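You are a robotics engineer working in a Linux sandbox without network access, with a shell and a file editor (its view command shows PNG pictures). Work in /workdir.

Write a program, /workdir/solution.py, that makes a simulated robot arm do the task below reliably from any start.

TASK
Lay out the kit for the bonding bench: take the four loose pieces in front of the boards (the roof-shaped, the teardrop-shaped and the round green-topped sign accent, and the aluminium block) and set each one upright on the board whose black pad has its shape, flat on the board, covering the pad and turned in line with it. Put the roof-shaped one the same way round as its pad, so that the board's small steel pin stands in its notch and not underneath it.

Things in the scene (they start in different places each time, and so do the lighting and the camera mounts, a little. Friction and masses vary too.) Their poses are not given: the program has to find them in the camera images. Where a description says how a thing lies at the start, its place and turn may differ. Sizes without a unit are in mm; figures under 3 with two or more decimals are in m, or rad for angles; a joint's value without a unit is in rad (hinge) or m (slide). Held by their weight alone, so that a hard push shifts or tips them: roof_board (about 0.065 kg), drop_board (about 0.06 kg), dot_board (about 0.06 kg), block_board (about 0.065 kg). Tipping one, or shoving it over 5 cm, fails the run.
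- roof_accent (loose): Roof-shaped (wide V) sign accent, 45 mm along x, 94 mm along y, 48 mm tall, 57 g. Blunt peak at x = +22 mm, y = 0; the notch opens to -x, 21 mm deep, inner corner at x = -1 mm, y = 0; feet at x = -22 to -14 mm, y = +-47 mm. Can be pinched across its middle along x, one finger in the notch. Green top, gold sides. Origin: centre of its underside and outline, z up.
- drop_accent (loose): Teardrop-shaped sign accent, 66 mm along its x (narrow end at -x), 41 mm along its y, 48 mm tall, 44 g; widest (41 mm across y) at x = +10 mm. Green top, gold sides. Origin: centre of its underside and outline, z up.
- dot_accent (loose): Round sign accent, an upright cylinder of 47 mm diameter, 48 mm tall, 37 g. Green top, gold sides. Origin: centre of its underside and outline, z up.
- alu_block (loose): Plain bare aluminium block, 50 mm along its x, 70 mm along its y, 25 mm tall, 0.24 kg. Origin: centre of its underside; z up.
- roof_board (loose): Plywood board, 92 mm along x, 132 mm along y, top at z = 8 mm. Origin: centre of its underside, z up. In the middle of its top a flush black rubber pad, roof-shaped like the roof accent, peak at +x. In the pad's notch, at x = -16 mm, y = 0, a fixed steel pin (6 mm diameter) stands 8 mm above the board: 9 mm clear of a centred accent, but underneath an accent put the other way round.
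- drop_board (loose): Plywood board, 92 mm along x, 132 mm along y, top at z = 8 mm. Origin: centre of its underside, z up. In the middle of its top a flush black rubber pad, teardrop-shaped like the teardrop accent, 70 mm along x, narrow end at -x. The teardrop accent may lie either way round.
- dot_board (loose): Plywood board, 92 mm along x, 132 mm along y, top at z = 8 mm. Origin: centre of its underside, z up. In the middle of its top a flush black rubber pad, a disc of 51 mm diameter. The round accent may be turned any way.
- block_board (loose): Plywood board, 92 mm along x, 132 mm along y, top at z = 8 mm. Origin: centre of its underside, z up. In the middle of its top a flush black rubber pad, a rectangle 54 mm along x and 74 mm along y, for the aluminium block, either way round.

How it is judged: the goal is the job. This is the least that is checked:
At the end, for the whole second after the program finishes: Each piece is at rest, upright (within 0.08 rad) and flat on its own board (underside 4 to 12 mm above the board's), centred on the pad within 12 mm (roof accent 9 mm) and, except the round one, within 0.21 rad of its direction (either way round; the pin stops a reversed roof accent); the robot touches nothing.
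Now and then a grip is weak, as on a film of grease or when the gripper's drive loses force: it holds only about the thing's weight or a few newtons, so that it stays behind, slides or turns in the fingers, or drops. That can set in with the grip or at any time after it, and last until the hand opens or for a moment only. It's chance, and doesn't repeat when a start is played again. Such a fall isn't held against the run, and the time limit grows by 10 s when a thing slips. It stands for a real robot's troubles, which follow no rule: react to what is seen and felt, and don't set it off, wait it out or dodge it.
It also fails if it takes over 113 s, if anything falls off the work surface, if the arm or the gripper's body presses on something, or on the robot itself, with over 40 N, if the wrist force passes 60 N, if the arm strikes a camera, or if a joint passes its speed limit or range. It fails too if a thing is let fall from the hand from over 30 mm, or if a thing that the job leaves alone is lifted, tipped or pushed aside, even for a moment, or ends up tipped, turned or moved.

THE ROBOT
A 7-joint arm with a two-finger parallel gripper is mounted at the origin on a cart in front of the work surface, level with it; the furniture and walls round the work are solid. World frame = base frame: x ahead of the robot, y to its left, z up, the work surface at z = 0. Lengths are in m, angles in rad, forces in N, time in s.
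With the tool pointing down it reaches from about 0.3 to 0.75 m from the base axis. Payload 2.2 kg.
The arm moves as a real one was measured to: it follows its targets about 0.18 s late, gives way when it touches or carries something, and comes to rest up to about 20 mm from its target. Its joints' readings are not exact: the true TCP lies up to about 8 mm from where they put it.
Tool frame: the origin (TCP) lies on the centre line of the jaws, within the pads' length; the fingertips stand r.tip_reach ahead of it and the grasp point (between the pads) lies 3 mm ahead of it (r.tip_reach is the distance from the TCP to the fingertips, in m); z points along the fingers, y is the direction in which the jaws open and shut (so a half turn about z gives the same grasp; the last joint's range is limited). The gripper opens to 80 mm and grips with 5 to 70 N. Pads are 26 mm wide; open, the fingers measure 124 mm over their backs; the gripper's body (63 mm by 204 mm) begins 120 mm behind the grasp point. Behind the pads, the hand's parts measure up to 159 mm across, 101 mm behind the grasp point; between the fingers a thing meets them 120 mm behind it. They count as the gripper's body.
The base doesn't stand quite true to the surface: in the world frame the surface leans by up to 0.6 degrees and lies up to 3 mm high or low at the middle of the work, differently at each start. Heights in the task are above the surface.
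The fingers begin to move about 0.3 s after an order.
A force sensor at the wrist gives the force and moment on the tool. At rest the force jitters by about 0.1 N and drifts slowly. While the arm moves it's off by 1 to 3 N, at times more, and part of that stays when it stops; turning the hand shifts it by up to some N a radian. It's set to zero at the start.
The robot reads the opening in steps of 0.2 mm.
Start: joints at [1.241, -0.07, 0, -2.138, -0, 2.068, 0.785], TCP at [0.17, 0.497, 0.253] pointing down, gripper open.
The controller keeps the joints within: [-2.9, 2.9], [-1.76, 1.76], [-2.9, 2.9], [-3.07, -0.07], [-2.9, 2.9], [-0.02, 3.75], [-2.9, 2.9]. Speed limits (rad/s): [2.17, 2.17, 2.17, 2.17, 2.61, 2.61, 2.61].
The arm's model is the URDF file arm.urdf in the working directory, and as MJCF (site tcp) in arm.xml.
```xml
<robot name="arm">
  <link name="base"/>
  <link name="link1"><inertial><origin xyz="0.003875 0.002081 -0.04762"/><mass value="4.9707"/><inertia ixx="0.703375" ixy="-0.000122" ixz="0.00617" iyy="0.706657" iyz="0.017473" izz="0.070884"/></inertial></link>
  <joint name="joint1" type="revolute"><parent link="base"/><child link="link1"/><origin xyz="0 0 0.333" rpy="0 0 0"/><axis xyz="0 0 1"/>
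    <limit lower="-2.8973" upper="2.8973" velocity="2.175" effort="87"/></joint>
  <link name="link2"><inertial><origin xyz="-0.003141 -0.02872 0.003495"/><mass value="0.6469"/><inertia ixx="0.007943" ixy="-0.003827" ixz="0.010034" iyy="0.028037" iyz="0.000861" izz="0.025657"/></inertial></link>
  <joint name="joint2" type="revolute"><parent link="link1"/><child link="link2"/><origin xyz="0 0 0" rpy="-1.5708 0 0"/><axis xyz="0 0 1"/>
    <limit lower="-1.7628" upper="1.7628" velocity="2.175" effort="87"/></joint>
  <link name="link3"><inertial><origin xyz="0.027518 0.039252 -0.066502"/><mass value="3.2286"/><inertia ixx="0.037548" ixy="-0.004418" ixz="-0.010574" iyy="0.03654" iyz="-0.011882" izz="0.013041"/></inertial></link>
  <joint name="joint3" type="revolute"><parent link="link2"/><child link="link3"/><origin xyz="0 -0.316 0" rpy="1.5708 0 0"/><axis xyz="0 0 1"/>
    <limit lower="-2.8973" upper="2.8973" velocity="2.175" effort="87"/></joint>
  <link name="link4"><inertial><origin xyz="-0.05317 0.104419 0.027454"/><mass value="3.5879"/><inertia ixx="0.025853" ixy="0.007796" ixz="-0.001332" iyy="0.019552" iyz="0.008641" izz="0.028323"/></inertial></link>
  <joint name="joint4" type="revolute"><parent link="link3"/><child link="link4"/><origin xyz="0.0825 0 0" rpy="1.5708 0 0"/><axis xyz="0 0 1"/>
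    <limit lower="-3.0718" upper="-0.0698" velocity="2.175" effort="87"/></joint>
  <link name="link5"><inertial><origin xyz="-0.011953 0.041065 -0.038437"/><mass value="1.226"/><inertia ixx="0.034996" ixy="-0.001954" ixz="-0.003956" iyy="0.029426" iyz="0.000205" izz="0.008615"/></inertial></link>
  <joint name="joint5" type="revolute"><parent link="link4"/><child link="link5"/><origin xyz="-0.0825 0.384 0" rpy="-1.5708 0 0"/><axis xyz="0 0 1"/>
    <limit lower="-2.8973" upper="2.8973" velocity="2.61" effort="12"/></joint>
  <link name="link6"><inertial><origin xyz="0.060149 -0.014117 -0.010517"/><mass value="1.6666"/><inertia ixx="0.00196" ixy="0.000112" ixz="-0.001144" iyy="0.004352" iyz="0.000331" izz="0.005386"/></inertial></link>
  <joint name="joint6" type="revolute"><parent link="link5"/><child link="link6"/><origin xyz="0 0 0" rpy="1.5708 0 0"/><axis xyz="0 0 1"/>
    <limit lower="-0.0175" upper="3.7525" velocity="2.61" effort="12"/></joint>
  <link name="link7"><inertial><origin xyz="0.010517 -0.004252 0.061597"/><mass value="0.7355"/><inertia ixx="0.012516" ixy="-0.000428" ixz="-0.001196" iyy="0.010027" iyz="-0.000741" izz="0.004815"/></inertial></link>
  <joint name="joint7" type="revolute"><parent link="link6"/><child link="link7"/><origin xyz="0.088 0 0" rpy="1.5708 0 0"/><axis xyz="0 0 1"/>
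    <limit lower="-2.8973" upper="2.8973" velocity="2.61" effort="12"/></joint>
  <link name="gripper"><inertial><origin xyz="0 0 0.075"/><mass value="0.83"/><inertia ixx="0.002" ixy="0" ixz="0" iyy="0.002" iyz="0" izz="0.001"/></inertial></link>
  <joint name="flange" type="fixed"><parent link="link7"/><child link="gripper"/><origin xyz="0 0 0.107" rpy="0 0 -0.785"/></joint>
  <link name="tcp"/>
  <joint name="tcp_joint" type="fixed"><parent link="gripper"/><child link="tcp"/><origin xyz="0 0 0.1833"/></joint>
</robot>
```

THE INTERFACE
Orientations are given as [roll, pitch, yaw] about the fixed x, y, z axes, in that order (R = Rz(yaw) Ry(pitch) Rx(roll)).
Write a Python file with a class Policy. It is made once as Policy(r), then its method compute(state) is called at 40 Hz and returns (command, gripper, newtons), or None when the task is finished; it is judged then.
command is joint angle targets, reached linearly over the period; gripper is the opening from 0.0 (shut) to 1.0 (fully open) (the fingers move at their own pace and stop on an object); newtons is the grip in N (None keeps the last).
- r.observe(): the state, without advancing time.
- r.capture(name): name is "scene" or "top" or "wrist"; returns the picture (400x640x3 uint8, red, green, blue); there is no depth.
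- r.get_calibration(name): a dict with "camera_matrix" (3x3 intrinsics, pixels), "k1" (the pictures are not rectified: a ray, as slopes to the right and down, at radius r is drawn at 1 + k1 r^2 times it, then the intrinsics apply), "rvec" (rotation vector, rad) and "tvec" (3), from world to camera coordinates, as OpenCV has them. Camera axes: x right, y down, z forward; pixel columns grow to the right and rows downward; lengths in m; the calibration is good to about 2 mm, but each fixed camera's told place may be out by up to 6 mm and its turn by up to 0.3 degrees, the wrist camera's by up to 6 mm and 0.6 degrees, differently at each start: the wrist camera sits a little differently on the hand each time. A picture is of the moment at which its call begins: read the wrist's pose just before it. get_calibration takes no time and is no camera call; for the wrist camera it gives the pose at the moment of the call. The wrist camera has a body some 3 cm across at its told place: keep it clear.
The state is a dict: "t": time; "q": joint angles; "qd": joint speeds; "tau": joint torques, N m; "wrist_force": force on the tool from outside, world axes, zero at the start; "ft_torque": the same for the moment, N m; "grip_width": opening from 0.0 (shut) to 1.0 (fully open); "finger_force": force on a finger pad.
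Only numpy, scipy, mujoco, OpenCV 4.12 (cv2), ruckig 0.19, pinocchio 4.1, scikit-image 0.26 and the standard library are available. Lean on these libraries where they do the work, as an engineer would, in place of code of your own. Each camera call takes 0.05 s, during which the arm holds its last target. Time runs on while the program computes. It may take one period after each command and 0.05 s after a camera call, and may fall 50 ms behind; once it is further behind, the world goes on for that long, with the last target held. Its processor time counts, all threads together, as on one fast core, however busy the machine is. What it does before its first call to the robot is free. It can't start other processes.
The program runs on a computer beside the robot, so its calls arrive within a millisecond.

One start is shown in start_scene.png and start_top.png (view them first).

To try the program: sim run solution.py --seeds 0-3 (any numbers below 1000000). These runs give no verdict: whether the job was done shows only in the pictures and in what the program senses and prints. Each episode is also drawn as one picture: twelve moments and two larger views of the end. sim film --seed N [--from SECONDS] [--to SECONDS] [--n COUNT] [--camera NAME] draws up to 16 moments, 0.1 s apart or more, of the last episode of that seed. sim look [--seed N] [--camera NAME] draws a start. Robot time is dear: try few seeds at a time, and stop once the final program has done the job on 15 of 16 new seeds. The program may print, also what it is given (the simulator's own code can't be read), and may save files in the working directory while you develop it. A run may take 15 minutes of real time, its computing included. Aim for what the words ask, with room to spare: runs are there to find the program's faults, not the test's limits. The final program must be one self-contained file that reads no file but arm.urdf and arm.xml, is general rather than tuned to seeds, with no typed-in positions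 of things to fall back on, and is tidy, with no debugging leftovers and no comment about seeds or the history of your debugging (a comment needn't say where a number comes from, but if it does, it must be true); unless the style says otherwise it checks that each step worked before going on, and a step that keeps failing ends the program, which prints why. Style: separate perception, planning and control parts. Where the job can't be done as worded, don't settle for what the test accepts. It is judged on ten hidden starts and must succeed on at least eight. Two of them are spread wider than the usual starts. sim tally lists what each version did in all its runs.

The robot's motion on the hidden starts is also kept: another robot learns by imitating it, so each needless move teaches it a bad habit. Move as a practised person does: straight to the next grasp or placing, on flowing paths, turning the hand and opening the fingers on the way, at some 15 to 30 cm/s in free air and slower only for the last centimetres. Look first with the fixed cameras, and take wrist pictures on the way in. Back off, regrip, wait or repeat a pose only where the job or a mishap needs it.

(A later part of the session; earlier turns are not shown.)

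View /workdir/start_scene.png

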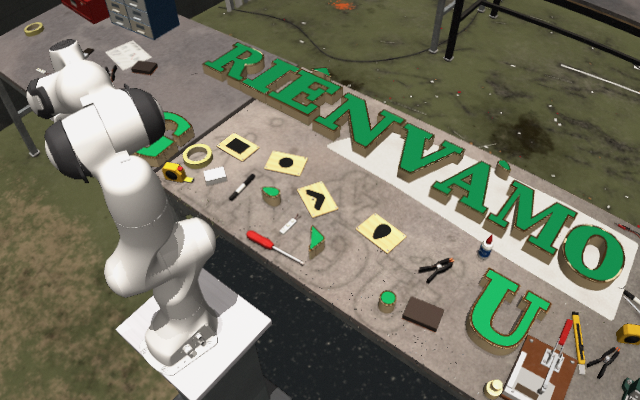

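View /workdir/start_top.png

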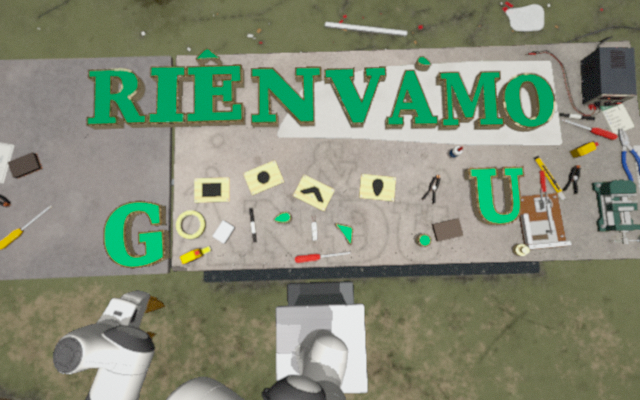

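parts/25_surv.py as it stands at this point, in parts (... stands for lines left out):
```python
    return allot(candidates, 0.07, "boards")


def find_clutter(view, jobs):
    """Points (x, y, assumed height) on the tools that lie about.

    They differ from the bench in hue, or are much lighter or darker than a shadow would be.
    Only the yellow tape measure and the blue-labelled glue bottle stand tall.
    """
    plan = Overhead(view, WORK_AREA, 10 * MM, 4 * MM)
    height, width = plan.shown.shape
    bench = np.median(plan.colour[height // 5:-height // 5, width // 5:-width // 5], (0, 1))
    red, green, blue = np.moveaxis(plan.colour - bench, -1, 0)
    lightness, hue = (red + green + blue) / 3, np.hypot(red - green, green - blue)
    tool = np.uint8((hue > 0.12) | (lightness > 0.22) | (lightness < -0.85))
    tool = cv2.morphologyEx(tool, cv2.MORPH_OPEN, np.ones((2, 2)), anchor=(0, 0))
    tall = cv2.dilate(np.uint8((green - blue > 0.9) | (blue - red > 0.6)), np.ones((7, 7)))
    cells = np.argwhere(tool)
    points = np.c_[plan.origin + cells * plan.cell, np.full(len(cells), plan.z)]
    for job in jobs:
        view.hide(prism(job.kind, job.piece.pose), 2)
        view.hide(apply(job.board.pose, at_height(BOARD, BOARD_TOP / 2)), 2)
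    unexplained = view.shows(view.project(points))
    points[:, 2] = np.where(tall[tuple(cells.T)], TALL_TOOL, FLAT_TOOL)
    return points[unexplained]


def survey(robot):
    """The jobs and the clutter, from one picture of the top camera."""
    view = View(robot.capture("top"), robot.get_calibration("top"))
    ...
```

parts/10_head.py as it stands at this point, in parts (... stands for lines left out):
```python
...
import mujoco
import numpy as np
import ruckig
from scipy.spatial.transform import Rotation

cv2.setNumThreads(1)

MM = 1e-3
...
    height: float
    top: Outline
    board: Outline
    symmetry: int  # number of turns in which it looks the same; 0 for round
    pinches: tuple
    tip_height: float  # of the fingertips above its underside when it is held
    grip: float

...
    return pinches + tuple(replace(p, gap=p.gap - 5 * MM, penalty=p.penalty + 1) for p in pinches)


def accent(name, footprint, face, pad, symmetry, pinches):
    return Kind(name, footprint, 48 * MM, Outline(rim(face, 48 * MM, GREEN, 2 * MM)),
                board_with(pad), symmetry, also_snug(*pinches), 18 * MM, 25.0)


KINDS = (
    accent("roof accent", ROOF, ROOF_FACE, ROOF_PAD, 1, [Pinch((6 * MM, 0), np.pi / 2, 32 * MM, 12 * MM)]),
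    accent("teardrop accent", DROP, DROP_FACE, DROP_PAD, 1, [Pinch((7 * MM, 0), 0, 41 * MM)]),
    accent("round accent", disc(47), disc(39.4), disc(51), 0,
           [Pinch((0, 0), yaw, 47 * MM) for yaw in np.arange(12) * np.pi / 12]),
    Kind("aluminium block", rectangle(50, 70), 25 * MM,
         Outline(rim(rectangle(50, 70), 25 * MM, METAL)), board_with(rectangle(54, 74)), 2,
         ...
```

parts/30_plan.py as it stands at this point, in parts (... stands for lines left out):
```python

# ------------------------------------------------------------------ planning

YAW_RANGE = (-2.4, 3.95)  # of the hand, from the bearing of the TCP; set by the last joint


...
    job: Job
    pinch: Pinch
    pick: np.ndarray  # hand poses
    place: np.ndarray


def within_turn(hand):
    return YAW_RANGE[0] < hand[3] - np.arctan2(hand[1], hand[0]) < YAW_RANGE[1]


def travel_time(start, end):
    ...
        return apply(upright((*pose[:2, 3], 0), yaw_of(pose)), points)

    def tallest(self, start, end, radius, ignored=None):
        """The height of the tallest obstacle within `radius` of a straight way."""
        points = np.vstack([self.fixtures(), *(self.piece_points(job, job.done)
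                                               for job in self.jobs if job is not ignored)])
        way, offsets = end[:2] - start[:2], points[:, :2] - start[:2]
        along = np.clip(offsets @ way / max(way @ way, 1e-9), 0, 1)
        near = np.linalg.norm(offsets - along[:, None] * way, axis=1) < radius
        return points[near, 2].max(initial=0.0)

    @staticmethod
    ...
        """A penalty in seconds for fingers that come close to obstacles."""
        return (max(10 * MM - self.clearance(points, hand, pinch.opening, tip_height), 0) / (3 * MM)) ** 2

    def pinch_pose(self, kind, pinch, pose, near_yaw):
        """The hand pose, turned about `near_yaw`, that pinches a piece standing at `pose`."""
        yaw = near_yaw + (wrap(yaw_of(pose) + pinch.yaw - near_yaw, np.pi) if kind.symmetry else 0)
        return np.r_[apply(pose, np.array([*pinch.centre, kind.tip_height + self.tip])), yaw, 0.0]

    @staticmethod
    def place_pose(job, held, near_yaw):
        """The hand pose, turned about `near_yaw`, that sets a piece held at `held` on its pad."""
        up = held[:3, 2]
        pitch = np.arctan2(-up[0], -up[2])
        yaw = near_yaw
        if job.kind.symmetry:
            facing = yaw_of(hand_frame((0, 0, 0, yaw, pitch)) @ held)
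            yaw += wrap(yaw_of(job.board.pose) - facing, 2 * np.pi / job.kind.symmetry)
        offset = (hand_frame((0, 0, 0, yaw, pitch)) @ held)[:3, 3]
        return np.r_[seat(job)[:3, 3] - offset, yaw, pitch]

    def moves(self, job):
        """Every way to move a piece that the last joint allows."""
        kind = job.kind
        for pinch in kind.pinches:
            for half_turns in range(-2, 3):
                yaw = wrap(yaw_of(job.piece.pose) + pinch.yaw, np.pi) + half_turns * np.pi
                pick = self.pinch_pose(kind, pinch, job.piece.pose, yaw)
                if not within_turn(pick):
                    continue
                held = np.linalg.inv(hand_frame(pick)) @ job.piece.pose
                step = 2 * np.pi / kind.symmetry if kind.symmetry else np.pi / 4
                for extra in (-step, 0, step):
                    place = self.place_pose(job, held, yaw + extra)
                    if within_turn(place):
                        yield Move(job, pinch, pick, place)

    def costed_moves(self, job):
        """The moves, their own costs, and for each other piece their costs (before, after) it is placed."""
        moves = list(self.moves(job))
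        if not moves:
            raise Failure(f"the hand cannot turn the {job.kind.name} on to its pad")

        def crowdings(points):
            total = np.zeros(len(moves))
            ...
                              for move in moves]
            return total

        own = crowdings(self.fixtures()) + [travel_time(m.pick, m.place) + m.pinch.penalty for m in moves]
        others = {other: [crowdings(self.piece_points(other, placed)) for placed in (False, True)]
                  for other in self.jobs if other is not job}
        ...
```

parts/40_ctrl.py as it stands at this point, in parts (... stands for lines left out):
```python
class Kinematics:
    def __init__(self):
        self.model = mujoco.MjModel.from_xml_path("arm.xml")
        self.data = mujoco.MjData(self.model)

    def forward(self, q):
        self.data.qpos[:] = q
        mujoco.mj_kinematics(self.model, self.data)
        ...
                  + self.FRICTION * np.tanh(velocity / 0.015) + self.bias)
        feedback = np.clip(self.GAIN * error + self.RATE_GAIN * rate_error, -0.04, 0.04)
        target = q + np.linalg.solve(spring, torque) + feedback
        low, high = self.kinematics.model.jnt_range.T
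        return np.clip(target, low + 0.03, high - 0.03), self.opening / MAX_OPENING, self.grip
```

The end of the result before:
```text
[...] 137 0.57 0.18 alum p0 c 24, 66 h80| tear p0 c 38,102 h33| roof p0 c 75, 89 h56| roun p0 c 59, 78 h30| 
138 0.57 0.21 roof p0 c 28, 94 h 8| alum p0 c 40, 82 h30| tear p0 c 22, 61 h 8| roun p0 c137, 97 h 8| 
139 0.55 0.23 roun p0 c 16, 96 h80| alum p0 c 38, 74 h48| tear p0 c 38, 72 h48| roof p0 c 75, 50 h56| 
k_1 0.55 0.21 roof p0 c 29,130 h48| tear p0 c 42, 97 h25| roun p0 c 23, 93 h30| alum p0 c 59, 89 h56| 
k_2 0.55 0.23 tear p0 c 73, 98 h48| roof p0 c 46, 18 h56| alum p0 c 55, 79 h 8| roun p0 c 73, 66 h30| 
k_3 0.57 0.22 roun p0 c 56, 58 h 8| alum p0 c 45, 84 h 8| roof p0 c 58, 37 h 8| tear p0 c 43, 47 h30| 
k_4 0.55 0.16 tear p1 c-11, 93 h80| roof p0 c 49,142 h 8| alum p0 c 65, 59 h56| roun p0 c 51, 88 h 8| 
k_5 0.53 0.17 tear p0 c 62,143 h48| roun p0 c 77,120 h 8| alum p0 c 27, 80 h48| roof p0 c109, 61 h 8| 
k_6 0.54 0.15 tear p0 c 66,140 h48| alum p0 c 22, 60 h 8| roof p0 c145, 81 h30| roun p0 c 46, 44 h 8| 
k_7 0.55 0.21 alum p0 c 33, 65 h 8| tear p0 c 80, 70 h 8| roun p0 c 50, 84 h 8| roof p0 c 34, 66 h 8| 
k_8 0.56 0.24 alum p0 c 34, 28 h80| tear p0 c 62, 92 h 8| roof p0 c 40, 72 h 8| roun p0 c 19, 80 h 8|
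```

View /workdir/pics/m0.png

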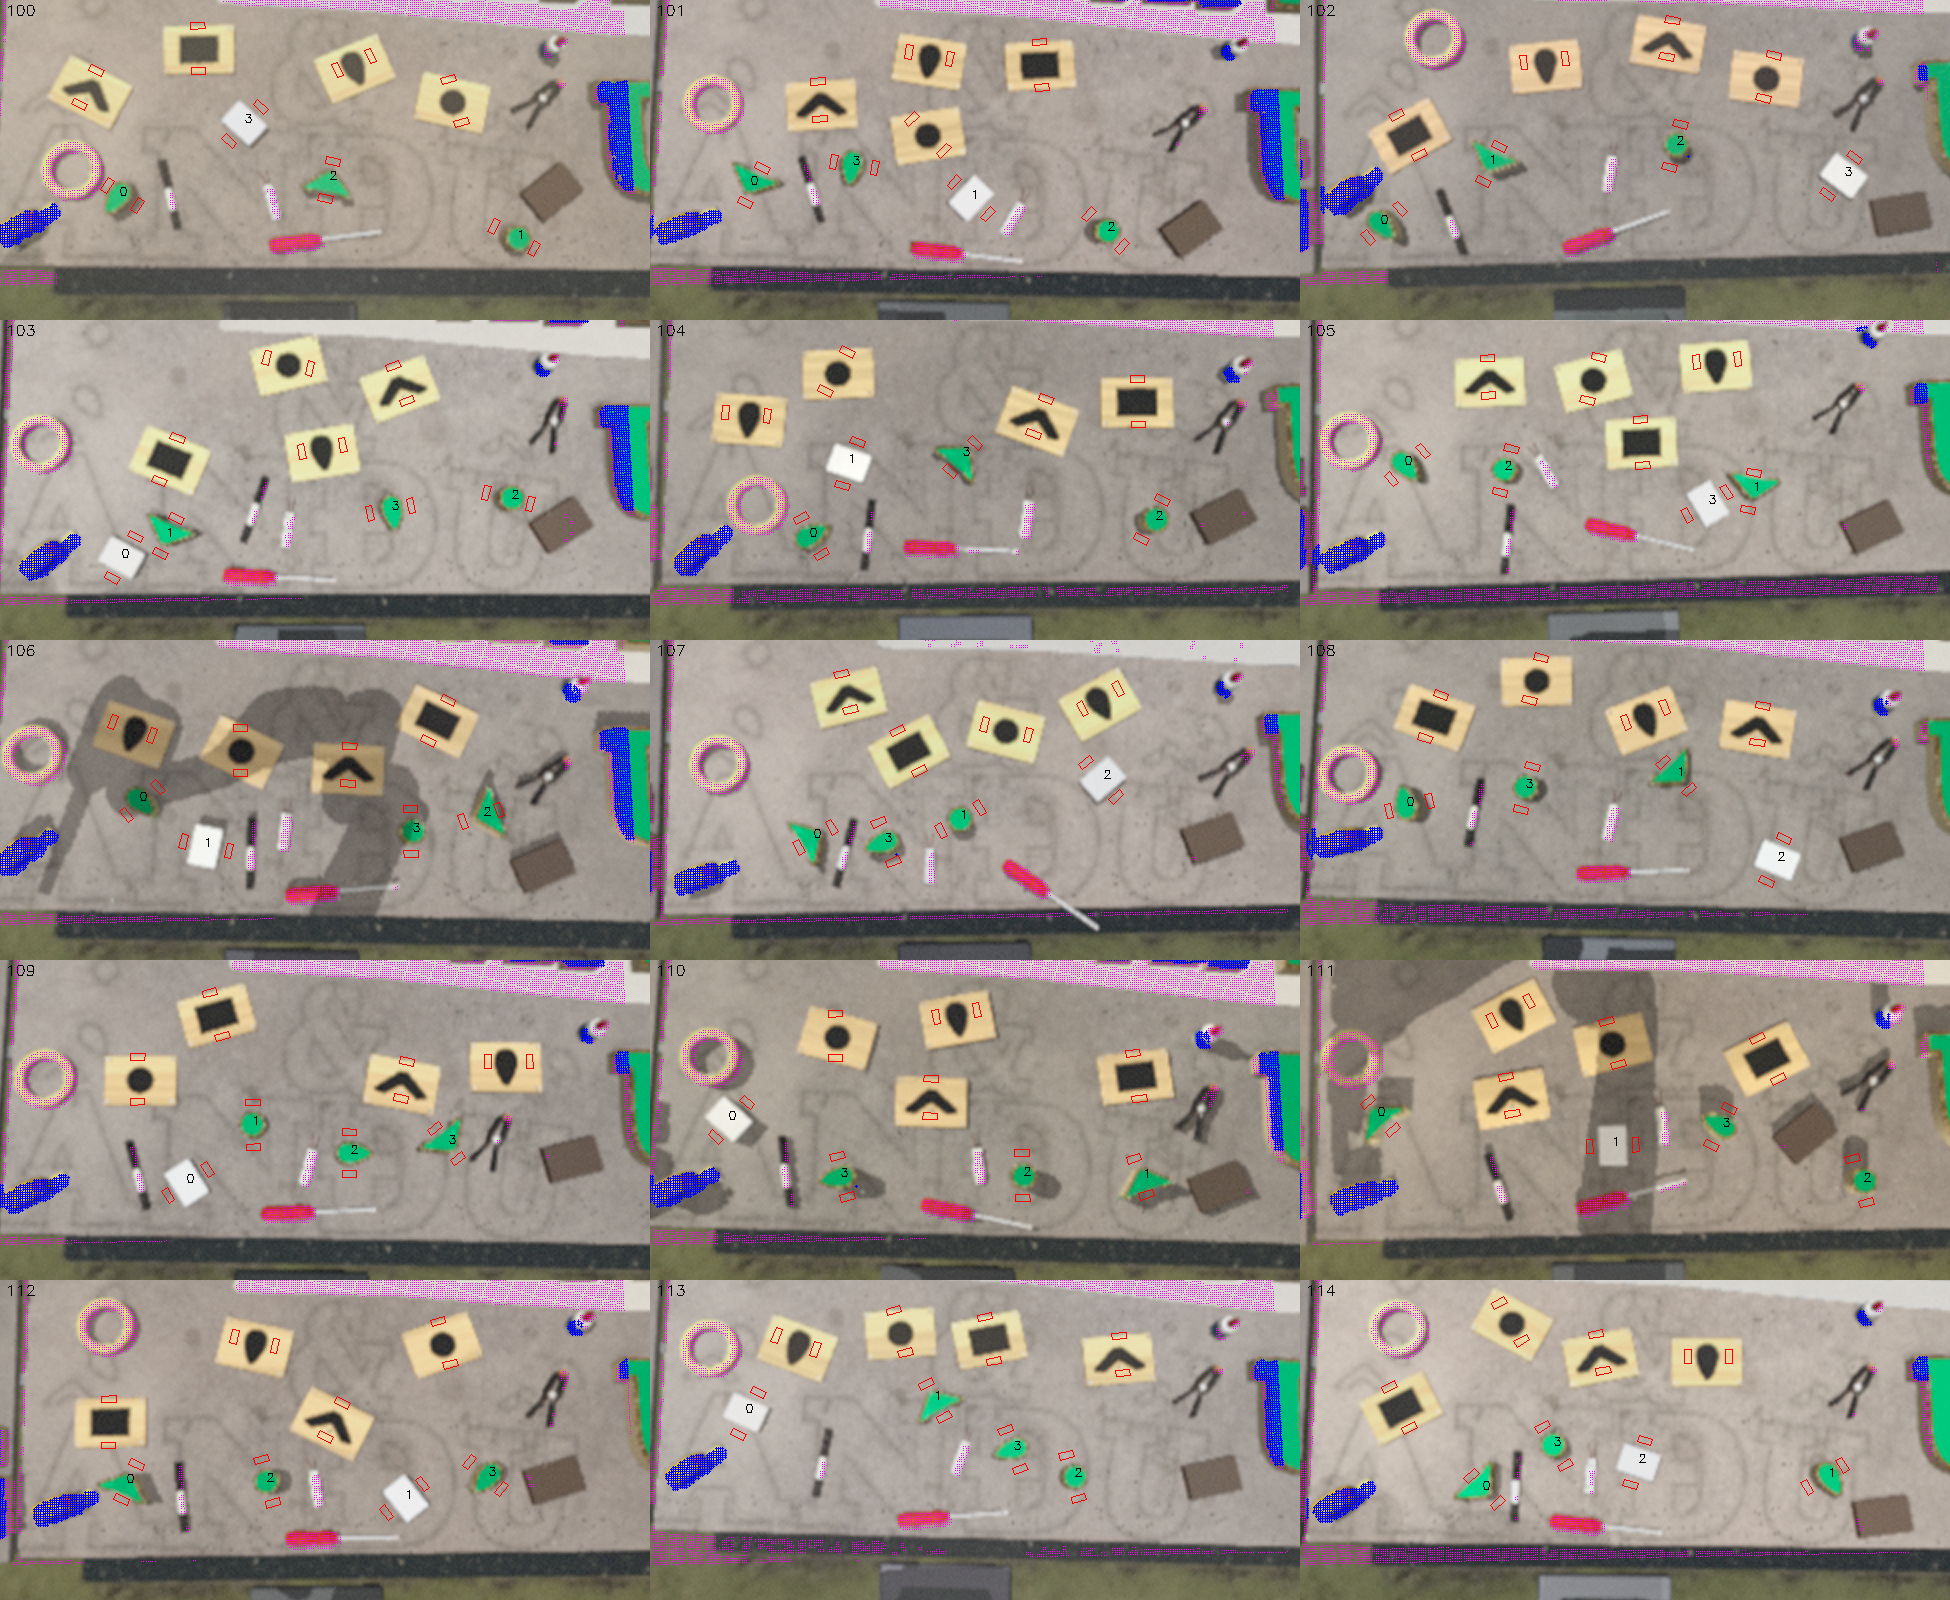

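```bash
cd /workdir; python3 - <<'E'
s=open('parts/25_surv.py').read()
a=s.index('def find_clutter'); b=s.index('def survey')
s=s[:a]+'''def find_clutter(view, jobs):
    """Points (x, y, assumed height) on the tools that lie about.

    They differ from the bench in hue, or are lighter than it, or darker than a shadow.
    The yellow tape measure, the blue-labelled bottle and the green letters stand tall.
    """
    for job in jobs:
        view.hide(prism(job.kind, job.piece.pose), 3)
        view.hide(apply(job.board.pose, at_height(BOARD, BOARD_TOP / 2)), 2)
    plan = Overhead(view, WORK_AREA, 10 * MM, 4 * MM)
    rows, columns = plan.shown.shape
    bench = np.median(plan.colour[rows // 5:-rows // 5, columns // 5:-columns // 5], (0, 1))
    pads = view.project(np.array([[apply(job.board.pose, np.array([10 * MM, 0, BOARD_TOP])) for job in jobs]]))
    black = np.median(log_colour(view.sample(pads)) - bench)
    red, green, blue = np.moveaxis(plan.colour - bench, -1, 0)
    darkness = (red + green + blue) / 3 / black
    tool = ((np.hypot(red - green, green - blue) > 0.12) | (darkness < -0.2) | (darkness > 0.65)
            | ((darkness > 0.35) & (red - blue > 0.09)))
    tool = remove_small_objects(tool & plan.shown, max_size=7)
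    tall = cv2.dilate(np.uint8(tool & ((green - blue > 0.9) | (blue - red > 0.5))), np.ones((7, 7)))
    return np.c_[plan.origin + np.argwhere(tool) * plan.cell, np.where(tall[tool], TALL_TOOL, FLAT_TOOL)]


'''+s[b:]
open('parts/25_surv.py','w').write(s)
s=open('parts/10_head.py').read()
s=s.replace("import Rotation\n","import Rotation\nfrom skimage.morphology import remove_small_objects\n")
s=s.replace("    symmetry: int  # number of turns in which it looks the same; 0 for round\n","    symmetry: int  # number of turns in which it looks the same; 0 for round\n    ways: int  # number of turns in which it may lie on its pad; 0 for any\n")
s=s.replace("pad, symmetry, pinches):","pad, symmetry, ways, pinches):").replace("board_with(pad), symmetry,","board_with(pad), symmetry, ways,")
s=s.replace("ROOF_PAD, 1,","ROOF_PAD, 1, 1,").replace("DROP_PAD, 1,","DROP_PAD, 1, 2,").replace("disc(51), 0,","disc(51), 0, 0,").replace("74)), 2,","74)), 2, 2,")
s=s.replace("np.arange(12) * np.pi / 12","np.arange(8) * np.pi / 8")
open('parts/10_head.py','w').write(s)
s=open('parts/30_plan.py').read()
s=s.replace("YAW_RANGE = (-2.4, 3.95)","YAW_RANGE = (-2.04, 3.61)")
s=s.replace('''def within_turn(hand):
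    return YAW_RANGE[0] < hand[3] - np.arctan2(hand[1], hand[0]) < YAW_RANGE[1]
''','''def reachable_yaw(position, yaw):
    bearing = np.arctan2(position[1], position[0])
    return bearing + np.clip(yaw - bearing, *YAW_RANGE)


def misturn(job, pose, ways):
    """How far a piece at `pose` must be turned to lie in one of `ways` ways on its pad."""
    return wrap(yaw_of(job.board.pose) - yaw_of(pose), 2 * np.pi / ways) if ways else 0.0
''')
s=s.replace('''    place: np.ndarray

''','''    place: np.ndarray
    penalty: float  # in seconds

''')
a=s.index('    def pinch_pose'); b=s.index('    def costed_moves')
s=s[:a]+'''    def pinch_pose(self, kind, pinch, pose, near_yaw):
        """The hand pose, turned about `near_yaw`, that pinches a piece standing at `pose`."""
        if kind.symmetry:
            near_yaw += wrap(yaw_of(pose) + pinch.yaw - near_yaw, np.pi)
        position = apply(pose, np.array([*pinch.centre, kind.tip_height + self.tip]))
        return np.r_[position, reachable_yaw(position, near_yaw), 0.0]

    @staticmethod
    def place_pose(job, held, near_yaw):
        """The hand pose, turned about `near_yaw`, that sets a piece held at `held` on its pad."""
        pitch = np.arctan2(-held[0, 2], -held[2, 2])
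        yaw = near_yaw + misturn(job, hand_frame((0, 0, 0, near_yaw, pitch)) @ held, job.kind.ways)
        yaw = reachable_yaw(job.board.position, yaw)
        offset = (hand_frame((0, 0, 0, yaw, pitch)) @ held)[:3, 3]
        return np.r_[seat(job)[:3, 3] - offset, yaw, pitch]

    def moves(self, job):
        """Every way to move a piece that the last joint allows.

        A turn that falls a little short is a last resort: a second grasp has to finish it.
        """
        kind = job.kind
        step = 2 * np.pi / kind.ways if kind.ways else np.pi / 3
        for pinch, half_turns in product(kind.pinches, (-1, 0, 1, 2)):
            yaw = wrap(yaw_of(job.piece.pose) + pinch.yaw, np.pi) + half_turns * np.pi
            if abs(reachable_yaw(job.piece.position, yaw) - yaw) > 1e-6:
                continue
            pick = self.pinch_pose(kind, pinch, job.piece.pose, yaw)
            held = np.linalg.inv(hand_frame(pick)) @ job.piece.pose
            for extra in (-step, 0, step):
                place = self.place_pose(job, held, yaw + extra)
                laid = hand_frame(place) @ held
                short = abs(misturn(job, laid, kind.ways))
                reversed_ = abs(misturn(job, laid, kind.symmetry)) > np.pi / 2
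                if short < 0.35:
                    penalty = pinch.penalty + 3 * reversed_ + 8 * (short > 0.03) + 10 * short
                    yield Move(job, pinch, pick, place, penalty)

'''+s[b:]
s=s.replace("m.pinch.penalty for m","m.penalty for m")
s=s.replace('''        if not moves:
            raise Failure(f"the hand cannot turn the {job.kind.name} on to its pad")
''','')
s=s.replace('''        """The height of the tallest obstacle within `radius` of a straight way."""''','''        """The height of the tallest obstacle within `radius` of a straight way, at least a flat tool's."""''').replace("max(initial=0.0)","max(initial=FLAT_TOOL)")
open('parts/30_plan.py','w').write(s)
s=open('parts/40_ctrl.py').read()
s=s.replace('''        self.data = mujoco.MjData(self.model)
''','''        self.data = mujoco.MjData(self.model)
        self.limits = (self.model.jnt_range + (0.03, -0.03)).T
''').replace("        return q\n","        return np.clip(q, *self.limits)\n").replace('''        low, high = self.kinematics.model.jnt_range.T
        return np.clip(target, low + 0.03, high - 0.03),''','''        return np.clip(target, *self.kinematics.limits),''')
open('parts/40_ctrl.py','w').write(s)
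E
cat > parts/50_task.py <<'E'

# ---------------------------------------------------------------------- task

class Mishap(Exception):
    """A step did not work; the piece has to be found and tried again."""


class Policy:
    """The steps are generators; each `yield` lets one control period pass."""
    MAX_TRIES = 5
    MARGIN = 14 * MM  # over obstacles
    VIEW_HEIGHT = 42 * MM  # of the fingertips over a piece for its last picture
    FINGER_DELAY = 0.3
    TOUCH_FORCE = 3.0

    def __init__(self, r):
        self.robot, self.tip = r, r.tip_reach
        self.arm = Arm(r.observe())
        self.eye = WristEye(r, self.arm.tcp)
        self.script = self.run()
        self.jobs = self.planner = None
        self.holding = None  # the job whose piece is in the hand
        self.held = None  # that piece's pose in the hand
        self.held_width = 0.0

    def compute(self, state):
        self.arm.sense(state)
        try:
            pause = next(self.script)
        except StopIteration:
            return None
        except Failure as failure:
            print(f"Giving up: {failure}.")
            return None
        self.arm.sense(self.robot.observe())
        return self.arm.command(pause or 0.0)

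    def run(self):
        self.jobs, clutter = survey(self.robot)
        self.planner = Planner(self.jobs, clutter, self.tip)
        move = self.plan()
        while move:
            job = move.job
            job.tries += 1
            try:
                yield from self.pick(move)
                yield from self.carry(move)
                move = yield from self.release(move)
            except Mishap as mishap:
                print(f"{self.arm.time:.1f} s: the {job.kind.name} {mishap}.")
                if job.tries >= self.MAX_TRIES:
                    raise Failure(f"the {job.kind.name} is not on its pad after {job.tries} tries")
                yield from self.recover(job)
                move = self.plan()
        yield from self.until(lambda: self.arm.time_left() < 0)

    def plan(self):
        move = None if all(job.done for job in self.jobs) else self.planner.next_move(self.arm.goal)
        self.arm.sense(self.robot.observe())
        return move

    # Small steps.

    def until(self, condition, timeout=8.0):
        """Let the motion run until a condition holds, feeling for a lost piece meanwhile."""
        deadline = self.arm.time + timeout
        while not condition() and self.arm.time < deadline:
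            yield
            if self.holding and self.arm.width < self.held_width - 9 * MM:
                raise Mishap("slipped out of the fingers")

    def look(self):
        yield CAPTURE_TIME
        self.arm.sense(self.robot.observe())
        view = self.eye.capture(self.arm.tcp, self.arm.width, self.holding is None)
        view.tcp = self.arm.tcp
        self.arm.sense(self.robot.observe())
        return view

    def tip_height(self):
        return self.arm.tcp[2, 3] - self.tip

    def set_off(self, goal, radius, below_tcp, least, ignored=None):
        """Head for `goal` over all obstacles, leaving upwards as far as the near ones demand."""
        arm, here = self.arm, self.arm.tcp[:3, 3]
        over = self.surface + below_tcp
        cruise = max(over + self.planner.tallest(here, goal, radius, ignored) + self.MARGIN, least)
        arm.rise_to(cruise)
        way = goal[:2] - here[:2]
        near = here[:2] + way * min(1.0, 0.04 / max(np.linalg.norm(way), 1e-6))
        clear = over + self.planner.tallest(here, near, radius, ignored) - 8 * MM
        yield from self.until(lambda: arm.tcp[2, 3] > clear)
        arm.travel(goal)

    @property
    def surface(self):
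        """The height of the bench as the joint readings have it."""
        heights = [item.position[2] for job in self.jobs for item in (job.board, job.piece)
                   if item.sighted and not (job.done and item is job.piece)]
        return np.median(heights) if heights else 0.0

    def pick(self, move):
        arm, job, kind = self.arm, move.job, move.job.kind

        def aim():
            view = yield from self.look()
            seen = sight(view, job.piece)
            sight(view, job.board)
            move.pick = self.planner.pinch_pose(kind, move.pinch, job.piece.pose, move.pick[3])
            arm.travel(move.pick)
            return seen

        vantage = job.piece.position[2] + kind.height + self.VIEW_HEIGHT + self.tip
        yield from self.set_off(move.pick, 0.075, self.tip + 5 * MM, vantage)
        arm.opening = move.pinch.opening
        yield from self.until(lambda: arm.distance_left < 0.11 and arm.time_left(arm.level) < 0.9)
        yield from aim()
        yield from self.until(lambda: arm.time_left(arm.level) < 0.45)
        arm.rise_to(move.pick[2], 0.18, 0.45)
        yield from self.until(lambda: arm.time_left(arm.level) < 0.2
                              and arm.tcp[2, 3] < vantage + 5 * MM)
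        for _ in range(3):
            if (yield from aim()):
                break
            arm.rise_to(vantage - 20 * MM)
            yield from self.until(lambda: arm.time_left() < 0)
        else:
            raise Mishap("is not where it was last seen")
        if arm.distance_left > 0.6 * move.pinch.gap:
            arm.rise_to(vantage - 30 * MM)
            yield from self.until(lambda: arm.distance_left < 0.4 * move.pinch.gap, 1.5)
        arm.rise_to(move.pick[2], 0.18, 0.45)
        baseline = arm.state["wrist_force"][2]
        blocked = lambda: arm.state["wrist_force"][2] - baseline > 2 * self.TOUCH_FORCE
        yield from self.until(lambda: blocked() or arm.time_left() < self.FINGER_DELAY)
        if blocked():
            raise Mishap("or something near it blocked the fingers")

        arm.opening, arm.grip = 0.0, kind.grip
        yield from self.until(lambda: arm.state["finger_force"] > 0.6 * kind.grip
                              or arm.width < move.pinch.width - 12 * MM, 1.2)
        if abs(arm.width - move.pinch.width + 3 * MM) > 8 * MM:
            raise Mishap("was not gripped as planned")
        self.holding, self.held_width = job, arm.width
        self.held = np.linalg.inv(arm.tcp) @ job.piece.pose

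    def watch_held(self, move):
        """Take a picture of the held piece and its board, and aim anew."""
        job = move.job
        view = yield from self.look()
        held = sight_held(view, job.kind, view.tcp, self.held)
        if held is None:
            raise Mishap("is not in the fingers as it should be")
        self.held = held
        view.hide(prism(job.kind, view.tcp @ held))
        seen = sight(view, job.board)
        move.place = self.planner.place_pose(job, held, move.place[3])
        return seen

    def carry(self, move):
        arm, job, kind = self.arm, move.job, move.job.kind
        radius = max(np.linalg.norm(kind.footprint, axis=1).max(), 0.045) + 15 * MM
        grasped = self.held
        start = arm.tcp[2, 3]
        arm.rise_to(start + FLAT_TOOL + self.MARGIN)
        yield from self.until(lambda: arm.tcp[2, 3] > start + 10 * MM)
        yield from self.watch_held(move)
        if self.held[2, 3] - grasped[2, 3] > 6 * MM:
            raise Mishap("stayed behind")
        yield from self.set_off(move.place, radius, self.held[2, 3], move.place[2] + 30 * MM, job)
        yield from self.until(lambda: arm.distance_left < 0.11 and arm.time_left(arm.level) < 0.9)
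        yield from self.watch_held(move)
        arm.travel(move.place)
        yield from self.until(lambda: arm.time_left(arm.level) < 0.4)
        arm.rise_to(move.place[2] + 4 * MM, 0.15, 0.4)
        yield from self.until(lambda: arm.time_left(arm.level) < 0.2)
        yield from self.watch_held(move)
        arm.travel(move.place)
        if not job.board.sighted:
            raise Failure(f"the wrist camera does not show the board of the {kind.name}")
        arm.rise_to(move.place[2] + 4 * MM, 0.15, 0.4)
        yield from self.until(lambda: arm.time_left(arm.vertical) < 0.25)
        baseline = arm.state["wrist_force"][2]
        arm.rise_to(move.place[2] - 5 * MM, 0.03, 0.4)
        yield from self.until(lambda: arm.state["wrist_force"][2] - baseline > self.TOUCH_FORCE
                              or arm.time_left() < -0.1)
        arm.yielding = True
        arm.rise_to(arm.tcp[2, 3] - 0.5 * MM, acceleration=2.0)

    def release(self, move):
        """Let go, leave upwards and check the piece on the way; return the next move."""
        arm, job, kind = self.arm, move.job, move.job.kind
        job.piece.pose = upright((arm.tcp @ self.held)[:3, 3], yaw_of(arm.tcp @ self.held))
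        self.holding, job.done = None, True
        arm.opening = move.pinch.opening
        yield
        following = self.plan()
        yield from self.until(lambda: arm.width > move.pinch.width + 0.7 * move.pinch.gap, 1.5)
        arm.yielding = False
        top = seat(job)[2, 3] + kind.height
        arm.rise_to(top + self.VIEW_HEIGHT + self.tip)
        yield from self.until(lambda: self.tip_height() > top - 12 * MM)
        view = yield from self.look()
        seen = sight(view, job.piece)
        view.hide(prism(kind, job.piece.pose))
        sight(view, job.board)
        error = job.piece.position - seat(job)[:3, 3]
        if not seen or np.linalg.norm(error[:2]) > 5 * MM or abs(misturn(job, job.piece.pose, kind.ways)) > 0.1:
            job.done = False
            raise Mishap("is not squarely on its pad")
        return following

    def recover(self, job):
        """Let go safely, rise and find the piece again."""
        arm, kind = self.arm, job.kind
        if self.holding:
            job.piece.pose = arm.tcp @ self.held
        self.holding, arm.yielding = None, False
        arm.halt()
        yield from self.until(lambda: False, 0.5)
        arm.opening = MAX_OPENING
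        yield from self.until(lambda: False, 0.8)
        arm.rise_to(0.2)
        yield from self.until(lambda: arm.time_left() < 0)
        view = yield from self.look()
        x, y = job.piece.position[:2]
        score, pose = match_near(view, kind.top, upright((x, y, self.surface), 0), 0.12, all_turns(kind.symmetry))
        job.piece.pose, job.piece.sighted = pose, True
        if not sight(view, job.piece):
            raise Failure(f"the {kind.name} is lost")
E
cat > dev/hook.py <<'E'


# ---- development hooks
import pickle as _pk, time as _time, os as _os
_P=Policy; _LOG=[]; _PICS=[]; _FITS=[]; _EV=[]; _VERB=False
_fo=fit_outline
def fit_outline(view,outline,pose,*a,**k):
    f=_fo(view,outline,pose,*a,**k)
    if hasattr(view,'n'): _FITS.append((view.n,view.project(apply(f.pose,outline.points)),f.seen,f.agreement,f.pose,[n for kk in KINDS for n,o in ((kk.name[:4],kk.top),('B'+kk.name[:4],kk.board)) if o is outline],a[0]))
    return f
class _R:
    def __init__(s,r): s.r=r; s.tip_reach=r.tip_reach; s.observe=r.observe; s.get_calibration=r.get_calibration
    def capture(s,n):
        st=s.r.observe(); c=s.r.get_calibration(n); im=s.r.capture(n); _PICS.append(dict(cam=n,st=st,cal=c,im=im)); return im
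class Policy(_P):
    def __init__(s,r): _P.__init__(s,_R(r))
    def look(s,*a,**k):
        v=yield from _P.look(s,*a,**k); v.n=len(_PICS)-1; _PICS[-1].update(camera=v.camera,tcp=v.tcp,fe=s.eye.finger_error,ncal=s.eye.calibrations); return v
    def compute(s,st):
        t0=_time.process_time()
        try: o=_P.compute(s,st)
        except Exception:
            import traceback; traceback.print_exc(); o=None
        g=s.script; names=[]
        while g is not None and hasattr(g,'gi_code'): names.append(g.gi_code.co_name); g=g.gi_yieldfrom
        a=s.arm
        _LOG.append(dict(st,cmd=None if o is None else o[0],g=a.opening,ref=a.reference(st['t']),tcp=a.kinematics.forward(st['q']),cpu=_time.process_time()-t0,step='/'.join(names[1:]),hold=s.holding is not None))
        if o is None:
            for n in ('top','scene','wrist'): s.robot.capture(n)
            f=f'/workdir/data/run_{_time.time_ns()//10**6}.pkl'; _pk.dump((_LOG,_PICS,_FITS),open(f,'wb')); print(f)
            print('mount',(s.eye.finger_error[:3,3]*1e3).round(1),s.eye.calibrations)
            for j in s.jobs or []: print(j.kind.name[:5],j.done,j.tries,((j.piece.position-seat(j)[:3,3])*1e3).round(1),round(misturn(j,j.piece.pose,j.kind.symmetry),3),end=' | ')
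            print()
        return o
E
cat > dev/build.sh <<'E'
cd /workdir; cat parts/*.py > solution.py; cat solution.py dev/hook.py > dev/traced.py
E
sh dev/build.sh; OMP_NUM_THREADS=1 python3 dev/t_top.py | awk 'NR<=48' | cut -c1-120
```

View /workdir/pics/m0.png

```text
100 0.56 0.26 tear p0 c 10, 77 h30| roun p0 c 14, 92 h30| roof p0 c 63, 64 h30| alum p0 c 67, 51 h30| 
101 0.54 0.24 roof p0 c 30, 67 h30| alum p0 c 26, 44 h30| roun p0 c 42, 94 h30| tear p0 c 43, 76 h30| 
102 0.54 0.25 tear p0 c 36, 99 h48| roof p0 c 65, 42 h30| roun p0 c 77, 97 h30| alum p0 c 39, 64 h30| 
103 0.54 0.18 alum p0 c 19, 44 h48| roof p0 c 65, 86 h30| roun p0 c 16, 81 h56| tear p0 c136, 78 h30| 
104 0.55 0.23 tear p0 c 24, 93 h30| alum p0 c 46, 95 h48| roun p0 c 52, 99 h48| roof p0 c116,121 h30| 
105 0.56 0.22 tear p0 c 41, 65 h48| roof p0 c 23,108 h30| roun p0 c 29, 92 h30| alum p0 c 73, 69 h30| 
106 0.55 0.22 tear p0 c 85, 97 h30| alum p0 c 26, 62 h30| roof p0 c 62,104 h48| roun p0 c 64, 86 h56| 
107 0.56 0.20 roof p0 c 20, 78 h30| roun p0 c 36,124 h30| alum p0 c 37, 53 h56| tear p0 c 34, 65 h56| 
108 0.54 0.23 tear p0 c 11, 69 h48| roof p0 c 34,105 h30| alum p0 c 40, 86 h48| roun p0 c 59, 48 h30| 
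109 0.54 0.22 alum p0 c 28, 51 h30| roun p0 c 83, 77 h30| tear p0 c 50, 80 h48| roof p0 c 51,148 h30| 
110 0.55 0.25 alum p0 c 25, 75 h30| roof p0 c 68, 91 h48| roun p0 c 43,117 h56| tear p0 c 62, 59 h56| 
111 0.52 0.20 roof p0 c 30, 80 h30| alum p0 c 38, 72 h48| roun p0 c 47,102 h48| tear p0 c 67, 60 h56| 
112 0.50 0.23 roof p0 c 34, 66 h48| alum p0 c 31, 58 h48| roun p0 c 54, 50 h56| tear p0 c 36, 79 h56| 
113 0.54 0.24 alum p0 c  9, 66 h30| roof p0 c 55, 83 h30| roun p0 c 50, 75 h48| tear p0 c 59, 72 h30| 
114 0.54 0.18 roof p0 c 16,125 h48| tear p0 c 56, 98 h30| alum p0 c 55, 48 h48| roun p0 c 34, 74 h30| 
115 0.55 0.15 alum p0 c 42, 52 h48| roof p0 c 56, 74 h33| roun p0 c 46, 85 h30| tear p0 c 76,113 h30| 
116 0.54 0.23 alum p0 c 62, 54 h48| roun p0 c 49,106 h48| tear p0 c 71, 70 h56| roof p0 c 62,120 h30| 
117 0.56 0.25 roun p0 c 59, 86 h30| tear p0 c 99, 85 h30| alum p0 c 30, 77 h30| roof p0 c 47,119 h30| 
118 0.57 0.25 tear p0 c 30, 85 h30| alum p0 c 99, 49 h30| roof p0 c 16, 88 h48| roun p0 c 46, 49 h33| 
119 0.55 0.24 alum p0 c 48, 78 h30| roof p0 c 34, 22 h30| roun p0 c 55,116 h30| tear p0 c 52, 72 h30| 
120 0.52 0.20 alum p0 c 48, 84 h30| roof p0 c 55, 60 h30| tear p0 c113,141 h30| roun p0 c 17, 91 h30| 
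121 0.54 0.27 alum p0 c 18, 55 h48| roun p0 c 53, 58 h30| roof p0 c 71, 52 h48| tear p0 c 32, 65 h30| 
122 0.54 0.25 tear p0 c  0, 33 h80| roun p0 c117,117 h30| alum p0 c 52, 38 h30| roof p0 c 54, 64 h30| 
123 0.54 0.24 roun p0 c 18, 23 h30| alum p0 c 44, 20 h48| roof p0 c 49, 89 h30| tear p0 c 47, 84 h30| 
124 0.54 0.24 tear p0 c 39, 51 h30| roun p0 c 27,118 h48| alum p0 c 91, 42 h30| roof p0 c 29, 42 h30| 
125 0.54 0.24 roof p0 c 67, 91 h48| alum p0 c 29, 44 h56| roun p0 c 32, 93 h30| tear p0 c 22, 81 h30| 
126 0.54 0.23 roun p0 c 59, 46 h48| roof p0 c 30, 79 h30| tear p0 c 51,108 h30| alum p0 c 62, 36 h56| 
127 0.50 0.23 roof p0 c 44, 88 h30| alum p0 c 59, 75 h48| roun p0 c 42,112 h48| tear p0 c 39, 37 h30| 
128 0.53 0.26 roof p0 c 71, 68 h30| tear p0 c 63, 84 h30| roun p0 c 28, 83 h30| alum p0 c 40,114 h30| 
129 0.52 0.23 roun p0 c 17,114 h48| alum p0 c 55, 58 h48| roof p0 c 23,151 h30| tear p0 c 41, 80 h56| 
130 0.53 0.23 tear p0 c 66,111 h48| alum p0 c 48, 44 h48| roun p0 c 33, 86 h30| roof p0 c 19, 78 h33| 
131 0.53 0.24 roof p0 c 51, 47 h30| roun p0 c 30, 75 h30| tear p0 c 34, 60 h30| alum p0 c 76, 56 h30| 
132 0.53 0.24 roof p0 c 51, 73 h48| tear p0 c 70, 43 h56| roun p0 c 31, 79 h56| alum p0 c  8,102 h56| 
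133 0.54 0.25 roun p0 c 15, 66 h80| alum p0 c 51, 24 h56| tear p0 c 33,119 h56| roof p0 c 32, 31 h56| 
134 0.53 0.23 roun p0 c 32, 76 h80| alum p0 c 46, 21 h48| roof p0 c 50, 61 h30| tear p0 c 20,106 h30| 
135 0.50 0.23 roof p0 c 49, 83 h48| tear p0 c 35, 74 h30| roun p0 c 14, 93 h30| alum p0 c 93, 26 h30| 
136 0.50 0.23 roun p0 c 55, 68 h30| tear p0 c 47, 70 h30| roof p0 c 41, 82 h30| alum p0 c 35, 72 h30| 
137 0.54 0.18 alum p0 c 19, 66 h80| tear p0 c 38,102 h33| roof p0 c 71, 89 h56| roun p0 c 61, 82 h30| 
138 0.54 0.24 roof p0 c 28, 94 h30| alum p0 c 36, 34 h30| tear p0 c 18, 61 h30| roun p0 c 33, 92 h30| 
139 0.54 0.25 roun p0 c 16, 89 h80| roof p0 c 75, 51 h56| alum p0 c 28, 78 h48| tear p0 c 34, 81 h30| 
k_1 0.54 0.22 roof p0 c 34, 96 h48| tear p0 c 38,101 h30| roun p0 c 17, 93 h30| alum p0 c 60, 89 h56| 
k_2 0.52 0.23 tear p0 c 73,102 h48| roof p0 c 40, 20 h56| alum p0 c 55, 79 h30| roun p0 c 70, 73 h30| 
k_3 0.53 0.24 roun p0 c 29, 63 h30| alum p0 c 38, 56 h30| roof p0 c 50, 37 h30| tear p0 c 32, 50 h30| 
k_4 0.55 0.15 tear p1 c -7, 93 h80| roof p0 c 53,142 h30| alum p0 c 53, 56 h56| roun p0 c 51, 84 h30| 
k_5 0.53 0.18 tear p0 c 64,144 h48| roun p0 c 84,116 h30| alum p0 c 27, 80 h48| roof p0 c109, 55 h30| 
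k_6 0.54 0.23 tear p0 c 48, 99 h48| alum p0 c 22, 28 h30| roof p0 c102, 81 h30| roun p0 c 40, 48 h30| 
k_7 0.54 0.22 alum p0 c 29, 65 h30| tear p0 c 80, 70 h30| roun p0 c 36, 77 h30| roof p0 c 34, 70 h30| 
k_8 0.54 0.26 alum p0 c 35, 28 h80| tear p0 c 62, 92 h30| roof p0 c 40, 76 h30| roun p0 c 12, 74 h30|
```

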